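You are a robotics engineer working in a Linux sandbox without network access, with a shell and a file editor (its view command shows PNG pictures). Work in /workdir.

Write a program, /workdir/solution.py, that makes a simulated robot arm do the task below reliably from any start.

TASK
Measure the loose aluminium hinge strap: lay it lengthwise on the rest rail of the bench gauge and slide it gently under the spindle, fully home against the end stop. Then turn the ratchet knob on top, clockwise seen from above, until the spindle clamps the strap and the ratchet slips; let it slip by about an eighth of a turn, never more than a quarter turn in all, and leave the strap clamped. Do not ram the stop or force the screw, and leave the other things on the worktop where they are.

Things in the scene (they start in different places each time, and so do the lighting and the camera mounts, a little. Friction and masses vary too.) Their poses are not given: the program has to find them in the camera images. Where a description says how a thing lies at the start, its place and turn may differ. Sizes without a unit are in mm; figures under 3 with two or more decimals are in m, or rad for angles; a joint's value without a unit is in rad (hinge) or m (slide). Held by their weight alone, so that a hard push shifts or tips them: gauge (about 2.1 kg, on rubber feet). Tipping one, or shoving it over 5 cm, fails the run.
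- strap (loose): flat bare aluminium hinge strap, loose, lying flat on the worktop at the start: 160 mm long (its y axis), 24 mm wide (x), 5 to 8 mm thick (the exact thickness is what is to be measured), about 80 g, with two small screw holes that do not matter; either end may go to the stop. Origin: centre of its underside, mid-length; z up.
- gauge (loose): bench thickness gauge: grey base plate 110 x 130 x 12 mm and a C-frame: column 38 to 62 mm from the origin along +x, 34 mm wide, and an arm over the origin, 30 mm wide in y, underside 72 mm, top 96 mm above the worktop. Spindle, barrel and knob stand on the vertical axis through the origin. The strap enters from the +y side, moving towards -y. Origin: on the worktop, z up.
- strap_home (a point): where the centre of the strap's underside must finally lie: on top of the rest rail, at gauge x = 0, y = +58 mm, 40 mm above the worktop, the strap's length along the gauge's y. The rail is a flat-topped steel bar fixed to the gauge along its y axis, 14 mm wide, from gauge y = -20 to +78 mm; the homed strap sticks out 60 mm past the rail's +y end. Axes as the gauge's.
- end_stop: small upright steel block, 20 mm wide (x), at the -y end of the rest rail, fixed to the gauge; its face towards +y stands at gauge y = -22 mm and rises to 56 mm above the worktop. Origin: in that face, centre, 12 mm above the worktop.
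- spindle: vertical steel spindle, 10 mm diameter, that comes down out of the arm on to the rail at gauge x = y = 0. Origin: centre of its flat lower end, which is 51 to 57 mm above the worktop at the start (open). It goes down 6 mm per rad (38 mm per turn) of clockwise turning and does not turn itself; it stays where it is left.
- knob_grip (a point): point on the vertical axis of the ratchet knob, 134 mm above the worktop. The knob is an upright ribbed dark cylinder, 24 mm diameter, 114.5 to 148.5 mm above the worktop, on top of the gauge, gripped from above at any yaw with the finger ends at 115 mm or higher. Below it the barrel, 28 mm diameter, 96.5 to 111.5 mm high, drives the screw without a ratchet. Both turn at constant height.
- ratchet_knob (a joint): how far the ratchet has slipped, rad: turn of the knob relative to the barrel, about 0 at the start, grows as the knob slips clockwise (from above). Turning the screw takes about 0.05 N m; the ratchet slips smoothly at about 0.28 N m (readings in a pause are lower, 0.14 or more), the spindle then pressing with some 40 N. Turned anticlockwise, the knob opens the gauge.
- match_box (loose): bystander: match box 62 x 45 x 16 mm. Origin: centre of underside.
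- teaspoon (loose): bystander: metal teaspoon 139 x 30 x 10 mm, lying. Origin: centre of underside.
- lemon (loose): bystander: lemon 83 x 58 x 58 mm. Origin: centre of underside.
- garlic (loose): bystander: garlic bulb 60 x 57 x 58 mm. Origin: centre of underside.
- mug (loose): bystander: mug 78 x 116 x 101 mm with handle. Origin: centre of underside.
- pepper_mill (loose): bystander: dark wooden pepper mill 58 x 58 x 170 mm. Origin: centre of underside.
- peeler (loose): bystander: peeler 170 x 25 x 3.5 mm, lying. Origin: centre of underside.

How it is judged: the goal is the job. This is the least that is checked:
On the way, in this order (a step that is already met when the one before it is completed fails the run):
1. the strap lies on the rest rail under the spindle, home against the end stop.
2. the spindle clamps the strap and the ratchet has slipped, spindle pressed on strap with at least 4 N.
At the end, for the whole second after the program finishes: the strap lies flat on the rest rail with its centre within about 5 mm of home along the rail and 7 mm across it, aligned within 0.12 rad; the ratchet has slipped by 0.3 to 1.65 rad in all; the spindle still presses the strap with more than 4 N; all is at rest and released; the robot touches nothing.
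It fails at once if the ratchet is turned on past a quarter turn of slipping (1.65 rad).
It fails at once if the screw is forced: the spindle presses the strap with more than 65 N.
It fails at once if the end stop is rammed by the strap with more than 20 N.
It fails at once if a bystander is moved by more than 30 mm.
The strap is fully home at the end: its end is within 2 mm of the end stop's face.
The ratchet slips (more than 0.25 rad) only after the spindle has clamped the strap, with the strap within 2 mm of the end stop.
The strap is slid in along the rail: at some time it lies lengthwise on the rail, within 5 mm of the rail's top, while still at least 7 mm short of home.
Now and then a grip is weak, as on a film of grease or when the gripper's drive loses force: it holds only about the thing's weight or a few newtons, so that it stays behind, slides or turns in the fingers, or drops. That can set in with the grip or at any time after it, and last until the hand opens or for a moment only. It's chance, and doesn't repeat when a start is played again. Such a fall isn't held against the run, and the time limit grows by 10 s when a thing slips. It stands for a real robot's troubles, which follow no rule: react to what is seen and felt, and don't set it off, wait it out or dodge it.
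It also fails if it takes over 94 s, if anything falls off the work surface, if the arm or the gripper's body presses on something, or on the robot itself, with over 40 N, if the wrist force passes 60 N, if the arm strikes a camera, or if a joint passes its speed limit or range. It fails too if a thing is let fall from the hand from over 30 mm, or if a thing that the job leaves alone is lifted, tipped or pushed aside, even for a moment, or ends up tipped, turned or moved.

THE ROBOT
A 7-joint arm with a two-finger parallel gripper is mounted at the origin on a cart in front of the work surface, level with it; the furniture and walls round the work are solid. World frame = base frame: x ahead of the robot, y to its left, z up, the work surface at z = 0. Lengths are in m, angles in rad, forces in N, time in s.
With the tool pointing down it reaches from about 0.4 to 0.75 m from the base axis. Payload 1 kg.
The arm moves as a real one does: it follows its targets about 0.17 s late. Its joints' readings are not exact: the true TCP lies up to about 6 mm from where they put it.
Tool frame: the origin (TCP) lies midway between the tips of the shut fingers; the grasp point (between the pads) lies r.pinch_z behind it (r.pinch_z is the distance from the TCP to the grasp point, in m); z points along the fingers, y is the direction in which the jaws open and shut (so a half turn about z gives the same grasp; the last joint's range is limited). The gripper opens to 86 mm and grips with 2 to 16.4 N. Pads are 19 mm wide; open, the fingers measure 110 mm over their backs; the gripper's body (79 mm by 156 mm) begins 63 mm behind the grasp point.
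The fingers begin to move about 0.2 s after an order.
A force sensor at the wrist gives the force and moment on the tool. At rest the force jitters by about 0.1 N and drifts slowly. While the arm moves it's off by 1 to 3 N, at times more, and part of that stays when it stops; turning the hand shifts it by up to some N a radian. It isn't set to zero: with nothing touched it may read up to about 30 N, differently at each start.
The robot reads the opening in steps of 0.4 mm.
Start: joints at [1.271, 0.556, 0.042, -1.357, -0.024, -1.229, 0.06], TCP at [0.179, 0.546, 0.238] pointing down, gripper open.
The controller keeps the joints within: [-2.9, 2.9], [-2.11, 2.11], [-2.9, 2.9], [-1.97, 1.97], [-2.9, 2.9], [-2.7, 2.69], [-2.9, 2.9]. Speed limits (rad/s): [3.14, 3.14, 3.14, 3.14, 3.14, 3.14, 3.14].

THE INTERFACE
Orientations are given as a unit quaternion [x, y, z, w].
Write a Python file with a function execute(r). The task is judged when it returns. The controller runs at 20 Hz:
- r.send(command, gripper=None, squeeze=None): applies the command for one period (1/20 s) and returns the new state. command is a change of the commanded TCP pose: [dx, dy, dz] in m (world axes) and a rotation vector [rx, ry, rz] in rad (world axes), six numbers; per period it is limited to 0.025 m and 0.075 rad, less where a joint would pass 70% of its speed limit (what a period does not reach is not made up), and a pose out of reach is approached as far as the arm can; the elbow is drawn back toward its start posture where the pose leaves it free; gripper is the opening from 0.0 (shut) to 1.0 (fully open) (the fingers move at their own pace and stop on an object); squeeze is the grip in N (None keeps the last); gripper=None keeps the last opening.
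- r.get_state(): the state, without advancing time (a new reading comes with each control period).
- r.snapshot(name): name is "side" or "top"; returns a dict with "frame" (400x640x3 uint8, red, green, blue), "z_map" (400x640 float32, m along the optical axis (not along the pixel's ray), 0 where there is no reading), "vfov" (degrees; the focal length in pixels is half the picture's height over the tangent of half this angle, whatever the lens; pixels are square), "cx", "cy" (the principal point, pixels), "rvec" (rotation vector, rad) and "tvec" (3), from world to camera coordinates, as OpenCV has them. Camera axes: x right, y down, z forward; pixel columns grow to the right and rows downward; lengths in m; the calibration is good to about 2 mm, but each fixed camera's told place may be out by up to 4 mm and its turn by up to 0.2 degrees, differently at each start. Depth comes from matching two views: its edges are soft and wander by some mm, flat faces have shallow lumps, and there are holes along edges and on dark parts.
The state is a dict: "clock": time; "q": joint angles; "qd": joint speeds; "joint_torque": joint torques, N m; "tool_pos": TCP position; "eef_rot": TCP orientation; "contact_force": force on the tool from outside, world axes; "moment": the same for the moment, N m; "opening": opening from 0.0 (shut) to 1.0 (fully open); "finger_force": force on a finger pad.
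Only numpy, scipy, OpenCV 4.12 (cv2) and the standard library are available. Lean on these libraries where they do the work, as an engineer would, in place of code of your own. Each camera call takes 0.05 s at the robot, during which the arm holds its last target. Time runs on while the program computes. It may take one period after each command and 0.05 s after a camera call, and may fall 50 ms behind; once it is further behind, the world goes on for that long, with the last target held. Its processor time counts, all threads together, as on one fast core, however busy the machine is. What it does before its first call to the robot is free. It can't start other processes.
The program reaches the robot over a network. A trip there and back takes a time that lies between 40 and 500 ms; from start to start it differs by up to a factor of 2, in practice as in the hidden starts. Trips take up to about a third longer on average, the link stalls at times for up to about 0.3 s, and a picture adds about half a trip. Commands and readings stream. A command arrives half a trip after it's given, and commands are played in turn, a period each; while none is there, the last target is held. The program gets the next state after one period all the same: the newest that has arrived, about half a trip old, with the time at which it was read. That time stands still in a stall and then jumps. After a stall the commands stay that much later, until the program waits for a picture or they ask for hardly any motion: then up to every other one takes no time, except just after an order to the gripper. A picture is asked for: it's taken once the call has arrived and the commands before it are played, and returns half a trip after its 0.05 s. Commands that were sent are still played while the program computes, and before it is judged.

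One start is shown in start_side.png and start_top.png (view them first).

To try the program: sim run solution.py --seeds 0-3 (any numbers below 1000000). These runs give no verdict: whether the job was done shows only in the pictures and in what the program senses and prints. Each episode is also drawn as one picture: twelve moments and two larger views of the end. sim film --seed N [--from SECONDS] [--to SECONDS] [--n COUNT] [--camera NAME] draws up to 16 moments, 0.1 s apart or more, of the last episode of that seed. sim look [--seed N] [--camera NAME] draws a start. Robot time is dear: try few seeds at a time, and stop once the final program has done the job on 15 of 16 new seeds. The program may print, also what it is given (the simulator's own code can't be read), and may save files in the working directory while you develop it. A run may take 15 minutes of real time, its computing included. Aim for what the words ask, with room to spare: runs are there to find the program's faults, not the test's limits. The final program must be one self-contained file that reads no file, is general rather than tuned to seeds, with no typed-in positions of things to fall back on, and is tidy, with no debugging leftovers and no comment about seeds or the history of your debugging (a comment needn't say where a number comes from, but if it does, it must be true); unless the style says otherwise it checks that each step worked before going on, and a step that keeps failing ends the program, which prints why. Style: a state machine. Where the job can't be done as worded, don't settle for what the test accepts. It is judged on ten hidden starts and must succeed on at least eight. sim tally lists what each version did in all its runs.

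View /workdir/start_side.png

View /workdir/start_top.png

```bash
cd /workdir; ls -la; sim --help; sim run --help; nproc; python3 -c "import numpy,scipy,cv2;print(numpy.__version__,scipy.__version__,cv2.__version__)"; pip list 2>/dev/null
```

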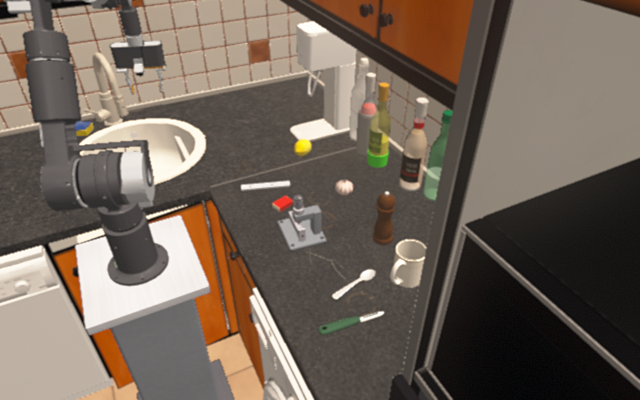

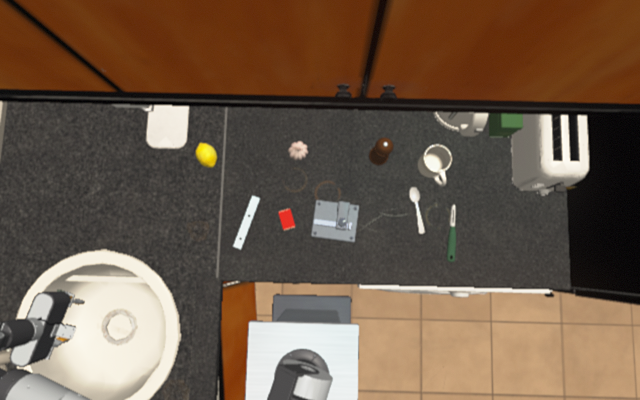

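```text
total 700
drwxr-xr-x  3 agent agent   4096 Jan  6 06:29 .
drwxr-xr-x 23 root  root    4096 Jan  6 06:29 ..
drwxr-xr-x  2 agent agent   4096 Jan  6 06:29 pics
-rw-r--r--  1 agent agent 366187 Jan  1  1970 start_side.png
-rw-r--r--  1 agent agent 332242 Jan  1  1970 start_top.png
usage: sim [-h] {run,look,film,tally} ...

positional arguments:
  {run,look,film,tally}

options:
  -h, --help            show this help message and exit
usage: sim run [-h] [--seeds SEEDS] [--film] program

positional arguments:
  program

options:
  -h, --help     show this help message and exit
  --seeds SEEDS
  --film
4
2.3.5 1.16.1 4.12.0
```

```bash
cd /workdir; sim look --help; sim film --help; sim tally; for s in 1 2 3 4 5 6; do sim look --seed $s --camera top; done; ls pics
```

```text
usage: sim look [-h] [--seed SEED] [--camera CAMERA]

options:
  -h, --help       show this help message and exit
  --seed SEED
  --camera CAMERA
usage: sim film [-h] [--seed SEED] [--from START] [--to STOP] [--n N]
                [--camera CAMERA]

options:
  -h, --help       show this help message and exit
  --seed SEED
  --from START
  --to STOP
  --n N
  --camera CAMERA
no runs yet
picture: /workdir/pics/look_1.png
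picture: /workdir/pics/look_2.png
picture: /workdir/pics/look_3.png
picture: /workdir/pics/look_4.png
picture: /workdir/pics/look_5.png
picture: /workdir/pics/look_6.png
look_1.png
look_2.png
look_3.png
look_4.png
look_5.png
look_6.png
```

```bash
cd /workdir; python3 -c "
import cv2,numpy as np
im=[cv2.imread(f'pics/look_{i}.png') for i in range(1,7)]
print(im[0].shape)
cv2.imwrite('m.png',np.vstack([np.hstack(im[i:i+2]) for i in (0,2,4)]))"
```

View /workdir/m.png

```text
(400, 640, 3)
```

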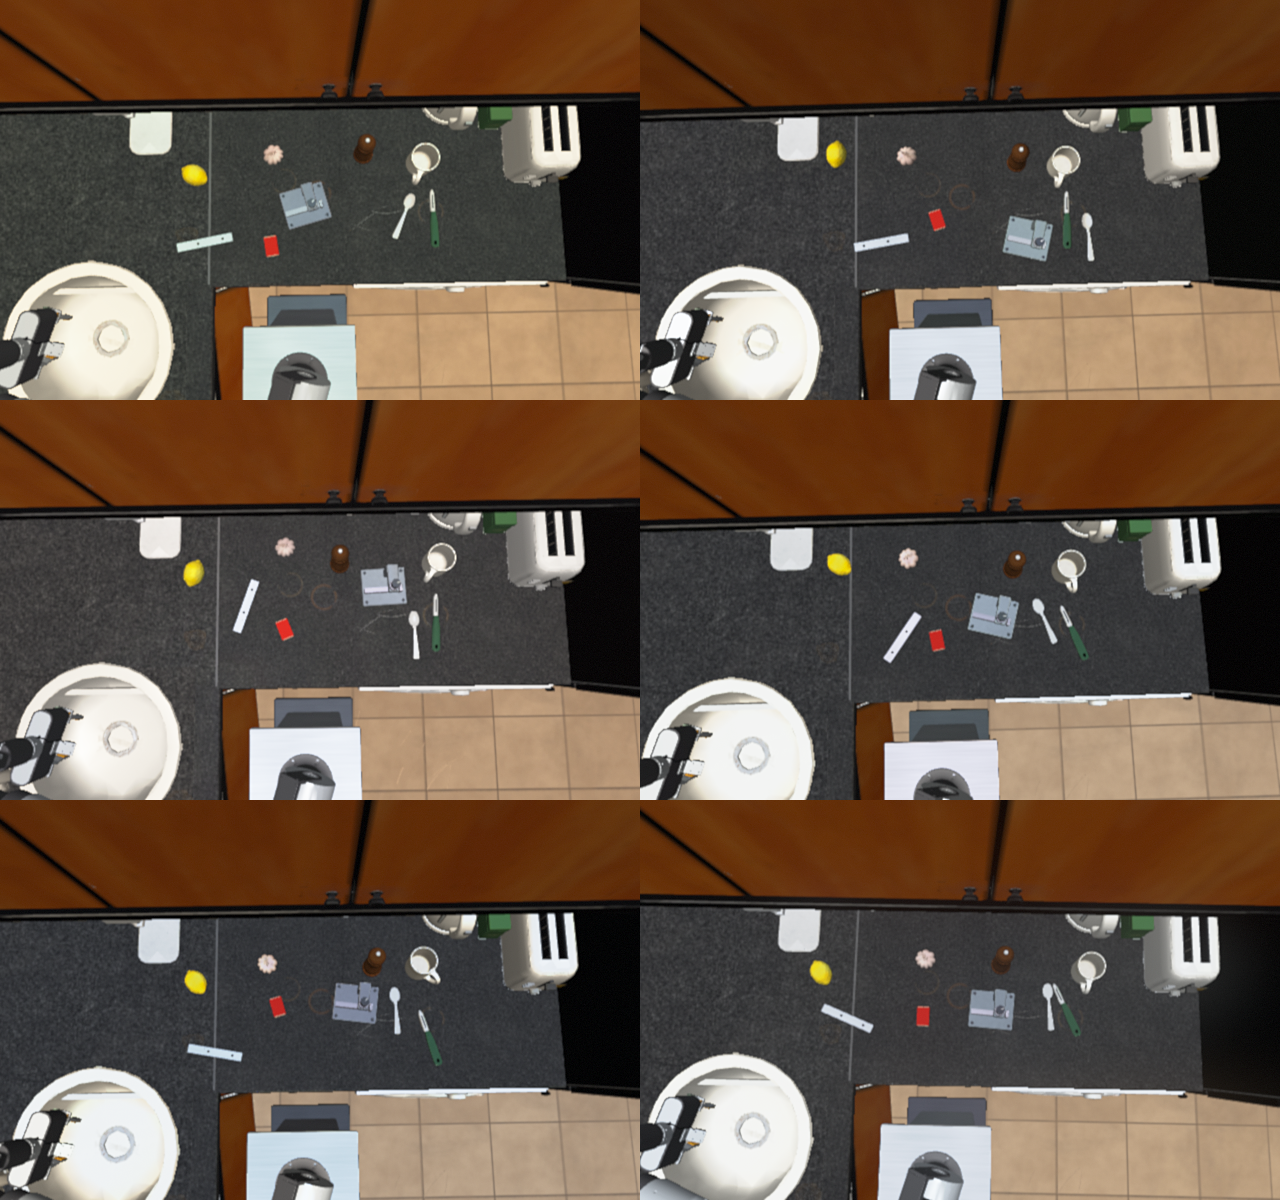

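```bash
cd /workdir; mkdir -p data; cat > probe0.py <<'E'
import pickle,time,numpy as np,os
def execute(r):
    s=r.get_state(); print(s, r.pinch_z, [a for a in dir(r) if not a.startswith('_')])
    out=[]
    for n in ('top','side','top','side','top'):
        d=r.snapshot(n); out.append((n,d)); print(r.get_state()['clock'])
    k=len(os.listdir('data'))
    pickle.dump(out,open('data/s_%d.pkl'%int(abs(out[0][1]['tvec'][0])*1e6),'wb'))
    print(int(abs(out[0][1]['tvec'][0])*1e6), {k:v for k,v in d.items() if k not in('frame','z_map')})
E
time sim run probe0.py --seeds 0-5; ls data pics
```

```text
seed 0: ran (3.09 s, 0.05 s of it while the program computed)
  peaks (forces smoothed over 0.04 s; joint_speed as a share of its limit): {'wrist_N': 0.14, 'joint_speed': 0.0}
  printed:
    {'clock': 0.0, 'q': array([ 1.27050884,  0.55586669,  0.04356144, -1.35713911, -0.0216188 ,
           -1.22934801,  0.06033094]), 'qd': array([-0.00700845, -0.0012449 , -0.00458024,  0.00098447, -0.00112393,
            0.00333355,  0.00022961]), 'joint_torque': array([-1.37814736e-01, -4.00937587e+01, -1.66945339e+00,  1.25600362e+01,
           -6.36827216e-01, -1.94546622e-02,  6.30907013e-02]), 'tool_pos': array([0.17792864, 0.54672516, 0.23821173]), 'eef_rot': array([ 0.80966351,  0.5868929 , -0.00092293, -0.00093233]), 'contact_force': array([  6.24950497,  12.06010296, -20.20376912]), 'moment': array([ 0.30551301, -0.38036268, -0.13398772]), 'finger_force': 0.0, 'opening': 0.9988543371522095} 0.0115 ['Unreachable', 'get_state', 'pinch_z', 'send', 'snapshot']
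    0.2417
    0.6417
    1.025
    1.3333
    1.7
    54744 {'vfov': 45.203639482664144, 'cx': 323.417834803609, 'cy': 194.00737036391385, 'rvec': array([ 2.15046558, -2.14141923,  0.16013075]), 'tvec': array([-0.05474402,  0.55219312,  1.33956586])}
seed 1: ran (2.63 s)
  peaks (forces smoothed over 0.04 s; joint_speed as a share of its limit): {'wrist_N': 0.14, 'joint_speed': 0.0}
  printed:
    {'clock': 0.0, 'q': array([ 1.27052828,  0.55588451,  0.04353432, -1.35715847, -0.02161331,
           -1.22929657,  0.0602925 ]), 'qd': array([-0.00675665, -0.00060542, -0.00129501,  0.00247411, -0.00090778,
            0.0020265 ,  0.00072293]), 'joint_torque': array([-1.28618264e-01, -4.00253282e+01, -1.63655636e+00,  1.26414951e+01,
           -5.75870209e-01,  6.82743814e-03,  6.20192640e-02]), 'tool_pos': array([0.1779305 , 0.5467293 , 0.23819629]), 'eef_rot': array([ 0.80965373,  0.5869064 , -0.00091504, -0.00093351]), 'contact_force': array([  1.8093634 , -11.46262945,  -5.20888105]), 'moment': array([-0.12912285,  0.03327334, -0.13053298]), 'finger_force': 0.0, 'opening': 0.9988543371522095} 0.0115 ['Unreachable', 'get_state', 'pinch_z', 'send', 'snapshot']
    0.1917
    0.4583
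    0.7333
    1.0
    1.275
    62657 {'vfov': 45.203639482664144, 'cx': 323.417834803609, 'cy': 194.00737036391385, 'rvec': array([ 2.14086453, -2.1817416 ,  0.13972367]), 'tvec': array([-0.06265789,  0.52225321,  1.34922254])}
seed 2: ran (2.96 s)
  peaks (forces smoothed over 0.04 s; joint_speed as a share of its limit): {'wrist_N': 0.14, 'joint_speed': 0.0}
  printed:
    {'clock': 0.0, 'q': array([ 1.27055446,  0.55588518,  0.04354683, -1.35714092, -0.02163446,
           -1.22928097,  0.06030546]), 'qd': array([-4.21311342e-03,  8.16131156e-05, -2.12224314e-03, -2.70876394e-04,
           -1.12034471e-03,  1.14789516e-03,  1.90657268e-04]), 'joint_torque': array([-1.39049248e-01, -4.00881396e+01, -1.73883113e+00,  1.25592898e+01,
           -6.18079955e-01, -1.48103826e-02, -1.09276870e-02]), 'tool_pos': array([0.17791974, 0.54674746, 0.23820195]), 'eef_rot': array([ 0.80964479,  0.58691876, -0.00089814, -0.0009387 ]), 'contact_force': array([ -0.46682524,  -4.39643792, -17.32911564]), 'moment': array([ 0.14058089,  0.2441505 , -0.0667229 ]), 'finger_force': 0.0, 'opening': 0.9988543371522095} 0.0115 ['Unreachable', 'get_state', 'pinch_z', 'send', 'snapshot']
    0.2667
    0.5833
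    0.8833
    1.225
    1.5333
    49184 {'vfov': 45.203639482664144, 'cx': 323.417834803609, 'cy': 194.00737036391385, 'rvec': array([ 2.11402745, -2.1769667 ,  0.14786164]), 'tvec': array([-0.04918421,  0.53767756,  1.36791703])}
seed 3: ran (2.74 s)
  peaks (forces smoothed over 0.04 s; joint_speed as a share of its limit): {'wrist_N': 0.14, 'joint_speed': 0.0}
  printed:
    {'clock': 0.0, 'q': array([ 1.2705356 ,  0.55588168,  0.04352741, -1.35714313, -0.02158713,
           -1.22930682,  0.06031159]), 'qd': array([-5.11193843e-03,  4.21456987e-04, -3.49397822e-03,  1.30043703e-04,
           -1.95458699e-03, -3.28256195e-04, -3.38959745e-05]), 'joint_torque': array([-6.95744688e-02, -4.00589174e+01, -1.70310433e+00,  1.24967955e+01,
           -6.19859023e-01,  2.49083879e-02,  7.63009988e-02]), 'tool_pos': array([0.17792327, 0.54673385, 0.23820227]), 'eef_rot': array([ 0.80966157,  0.58689557, -0.00091865, -0.00094399]), 'contact_force': array([ 5.6819105 , -0.03446319,  0.50792849]), 'moment': array([ 0.00139923, -0.07747685, -0.04420395]), 'finger_force': 0.0, 'opening': 0.9988543371522095} 0.0115 ['Unreachable', 'get_state', 'pinch_z', 'send', 'snapshot']
    0.2083
    0.4833
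    0.8
    1.0667
    1.3667
    56616 {'vfov': 45.203639482664144, 'cx': 323.417834803609, 'cy': 194.00737036391385, 'rvec': array([ 2.13834626, -2.16598972,  0.13481088]), 'tvec': array([-0.05661692,  0.53463672,  1.36788637])}
seed 4: ran (2.95 s)
  peaks (forces smoothed over 0.04 s; joint_speed as a share of its limit): {'wrist_N': 0.14, 'joint_speed': 0.0}
  printed:
    {'clock': 0.0, 'q': array([ 1.27053287,  0.55588533,  0.04354134, -1.35712754, -0.02160925,
           -1.22930814,  0.06026939]), 'qd': array([-5.78437578e-03, -1.29642145e-03, -3.94468855e-03,  1.39057225e-03,
           -1.29417338e-03,  3.74528645e-04, -3.83605761e-05]), 'joint_torque': array([-1.14491780e-01, -4.01435207e+01, -1.72811105e+00,  1.25718392e+01,
           -6.50988899e-01,  7.52769578e-02, -2.75049633e-02]), 'tool_pos': array([0.17792633, 0.54674117, 0.23820553]), 'eef_rot': array([ 0.80964445,  0.5869192 , -0.00091014, -0.00094228]), 'contact_force': array([-14.12782115,  -1.17105479,  -4.27952819]), 'moment': array([ 0.01909959,  0.4388872 , -0.1540724 ]), 'finger_force': 0.0, 'opening': 0.9988543371522095} 0.0115 ['Unreachable', 'get_state', 'pinch_z', 'send', 'snapshot']
    0.25
    0.5667
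    0.8667
    1.1667
    1.5333
    55847 {'vfov': 45.203639482664144, 'cx': 323.417834803609, 'cy': 194.00737036391385, 'rvec': array([ 2.11286282, -2.17853402,  0.1674984 ]), 'tvec': array([-0.05584703,  0.56127854,  1.33144276])}
seed 5: ran (2.47 s)
  peaks (forces smoothed over 0.04 s; joint_speed as a share of its limit): {'wrist_N': 0.14, 'joint_speed': 0.0}
  printed:
    {'clock': 0.0, 'q': array([ 1.27053706,  0.55586471,  0.04353628, -1.35717279, -0.02160556,
           -1.22933258,  0.0602635 ]), 'qd': array([-0.0061311 , -0.00205813, -0.00263054,  0.00095762, -0.00119558,
           -0.0014523 , -0.00103671]), 'joint_torque': array([-8.59495962e-02, -4.01601413e+01, -1.66539342e+00,  1.24652973e+01,
           -6.63337342e-01, -3.18049825e-02,  9.10161475e-02]), 'tool_pos': array([0.17791832, 0.54671597, 0.23820249]), 'eef_rot': array([ 0.8096428 ,  0.58692147, -0.00092922, -0.00092677]), 'contact_force': array([  2.77994313, -14.19244129,  -2.76775365]), 'moment': array([-0.83362736, -0.2766859 ,  0.59267255]), 'finger_force': 0.0, 'opening': 0.9988543371522095} 0.0115 ['Unreachable', 'get_state', 'pinch_z', 'send', 'snapshot']
    0.1167
    0.5
    0.7
    0.8833
    1.1083
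    57605 {'vfov': 45.203639482664144, 'cx': 323.417834803609, 'cy': 194.00737036391385, 'rvec': array([ 2.12141216, -2.16148738,  0.16979317]), 'tvec': array([-0.05760575,  0.54582242,  1.36322476])}
6 run
data:
s_49184.pkl
s_54744.pkl
s_55847.pkl
s_56616.pkl
s_57605.pkl
s_62657.pkl

pics:
look_1.png
look_2.png
look_3.png
look_4.png
look_5.png
look_6.png

real	0m35.266s
user	0m0.052s
sys	0m0.008s
```

```bash
cd /workdir; i=0; for k in 54744 62657 49184 56616 55847 57605; do mv data/s_$k.pkl data/s$i.pkl; i=$((i+1)); done
cat > viz.py <<'E'
import pickle,numpy as np,cv2
def cam(d):
    R=cv2.Rodrigues(np.asarray(d['rvec']))[0]; f=200/np.tan(np.radians(d['vfov'])/2); return R,np.asarray(d['tvec']),f
def cloud(d):
    R,t,f=cam(d); v,u=np.mgrid[:400,:640]; z=d['z_map']
    P=np.stack([(u-d['cx'])/f*z,(v-d['cy'])/f*z,z],-1); return (P-t)@R
def proj(d,P):
    R,t,f=cam(d); c=np.asarray(P)@R.T+t; return np.stack([c[...,0]/c[...,2]*f+d['cx'],c[...,1]/c[...,2]*f+d['cy']],-1)
if __name__=='__main__':
    o=pickle.load(open('data/s0.pkl','rb'))
    rows=[]
    for n,d in o[:2]:
        R,t,f=cam(d); print(n,-R.T@t,f,d['cx'],d['cy'])
        W=cloud(d); h=np.clip((W[...,2]+.01)/.08,0,1); c=cv2.applyColorMap((h*255).astype('u1'),cv2.COLORMAP_TURBO); c[d['z_map']==0]=0
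        x0,y0=(215,165) if n=='top' else (215,160)
        rows.append(np.hstack([cv2.resize(a[y0:y0+105,x0:x0+160],None,fx=6,fy=6,interpolation=cv2.INTER_NEAREST) for a in (d['frame'][...,::-1],c)]))
    cv2.imwrite('m.png',np.vstack(rows))
    a,b=o[0][1],o[2][1]
    print(np.std(a['frame'].astype(float)-b['frame']), np.std((a['z_map']-b['z_map'])[150:260,30:130]))
E
python3 viz.py
```

View /workdir/m.png

```text
top [ 0.3502021  -0.05016987  1.40612671] 480.42613217986235 323.417834803609 194.00737036391385
side [ 0.04204597 -0.99170223  0.91102388] 463.4632622320816 321.9936762879584 197.31490852297256
1.5846565815095544 0.12988015
```

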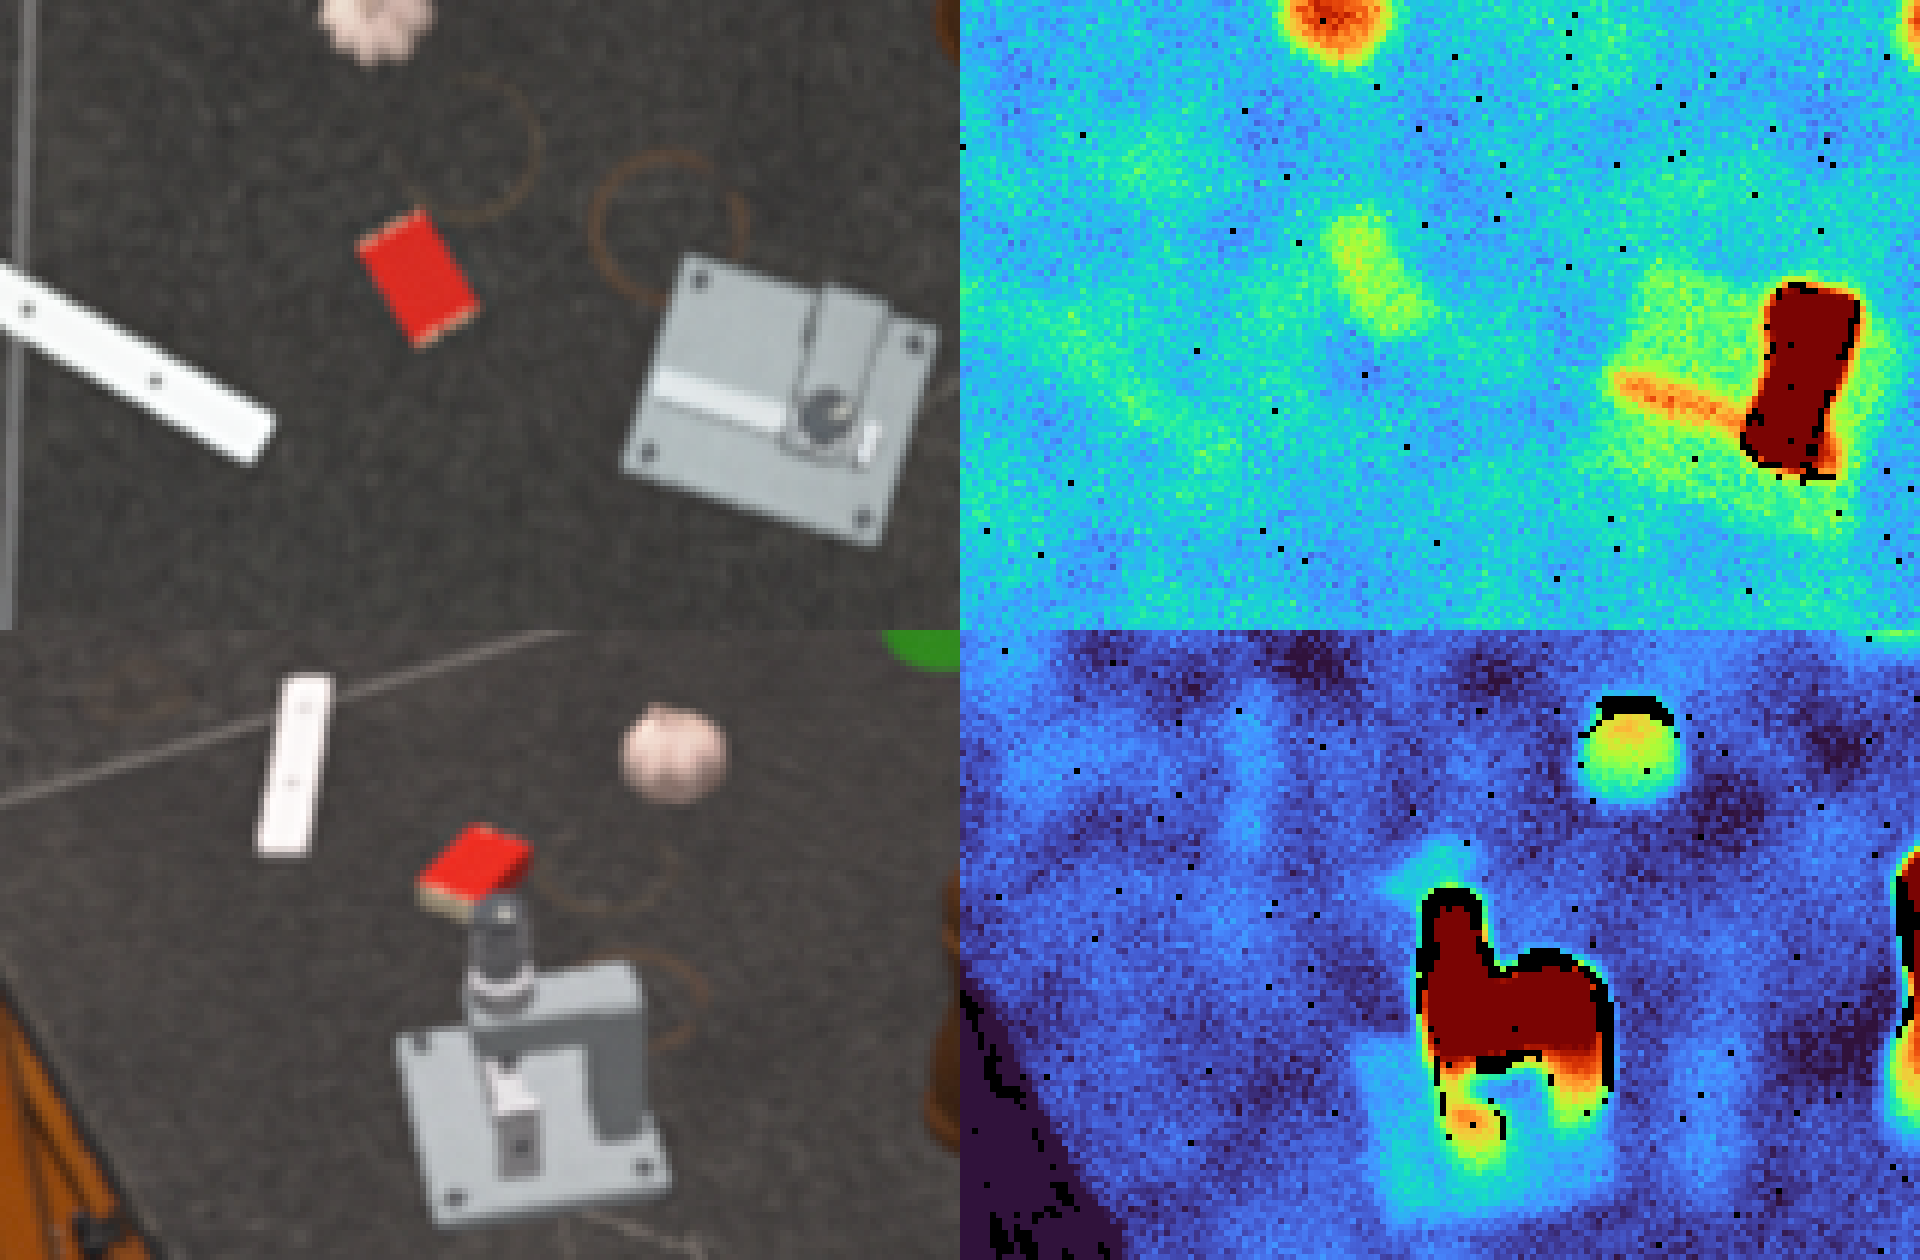

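```bash
cd /workdir; cat > g1.py <<'E'
from viz import *
from scipy import ndimage as ndi
from scipy.optimize import least_squares
def back(d,uv,z):
    R,t,f=cam(d); uv=np.asarray(uv,float); ray=np.stack([(uv[...,0]-d['cx'])/f,(uv[...,1]-d['cy'])/f,np.ones(uv.shape[:-1])],-1)@R; C=-R.T@t
    return C+ray*((z-C[2])/ray[...,2])[...,None]
def samp(d,img,P):
    uv=proj(d,P).astype('f4'); return cv2.remap(img,uv[...,0],uv[...,1],cv2.INTER_CUBIC)
G=[(335,222),(305,204),(388,239),(384,186),(354,216),(356,203)]
rows=[[],[],[]]
for s in range(6):
    o=pickle.load(open(f'data/s{s}.pkl','rb')); d=o[0][1]; ds=o[1][1]
    g=d['frame'].min(2); lab,n=ndi.label(g>110); l=lab[G[s][1]-8:G[s][1]+8,G[s][0]-8:G[s][0]+8]; l=np.bincount(l[l>0]).argmax()
    v,u=np.nonzero(ndi.binary_fill_holes(lab==l)); P=back(d,np.c_[u,v],.012)[:,:2]
    (cx,cy),(w,h),a=cv2.minAreaRect((P*1000).astype('f4')); a=np.radians((a+45)%90-45)
    W=cloud(d); m=(np.abs(W[...,0]-.55)<.15)&(np.abs(W[...,1])<.4)&(W[...,2]<.03)&(d['z_map']>0)
    print(s,cx,cy,w,h,np.degrees(a),np.median(W[m][:,2]))
    cab=W[(W[...,2]>.35)&(W[...,0]>.45)&(np.abs(W[...,1])<.3)&(d['z_map']>0)]; print(' cab x',np.percentile(cab[:,0],[.1,1,50]),'z',np.percentile(cab[:,2],[.1,1,5]))
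    X,Y=np.mgrid[80:-80:-.5,80:-80:-.5]
    for k,z in enumerate((.012,.04,.1485)):
        P=np.stack([(cx+X*np.cos(a)-Y*np.sin(a))/1e3,(cy+X*np.sin(a)+Y*np.cos(a))/1e3,X*0+z],-1)
        im=samp(d,d['frame'],P)[...,::-1].copy(); im[::20,::20]=(0,0,255); im[160,::4]=(0,255,0); im[::4,160]=(0,255,0); rows[k].append(im)
cv2.imwrite('m.png',np.vstack([np.hstack(r) for r in rows]))
E
python3 g1.py
```

View /workdir/m.png

```text
0 450.80926513671875 -115.01707458496094 129.24789428710938 115.6297378540039 -16.668609619140625 0.012270944431432342
 cab x [0.61743632 0.62778818 0.64024866] z [0.47894057 0.53408191 0.55213812]
1 496.2329406738281 -17.237022399902344 114.08982849121094 128.0227813720703 15.465713500976562 -0.00446096046884123
 cab x [0.61513289 0.62561838 0.63801462] z [0.47205679 0.52210067 0.53990415]
2 405.8772888183594 -249.59664916992188 128.77317810058594 114.55659484863281 -14.144416809082031 0.0028787291182584933
 cab x [0.61982295 0.63024911 0.64162291] z [0.46540855 0.52487291 0.54600558]
3 563.2182006835938 -241.1970672607422 120.95813751220703 128.7700958251953 3.1702065467834473 0.0005709344822807595
 cab x [0.61750182 0.62720057 0.64046983] z [0.47377977 0.52705826 0.5444937 ]
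4 502.7560119628906 -158.25973510742188 128.36607360839844 118.63719177246094 -14.565727233886719 0.0008162792178732782
 cab x [0.61431    0.62442268 0.63670313] z [0.47077497 0.52593701 0.54356627]
5 527.8193359375 -162.7882080078125 127.66558074951172 118.60314178466797 -7.440216064453125 -0.001207986442717096
 cab x [0.61620619 0.62733921 0.63933261] z [0.47376756 0.52310027 0.54259417]
```

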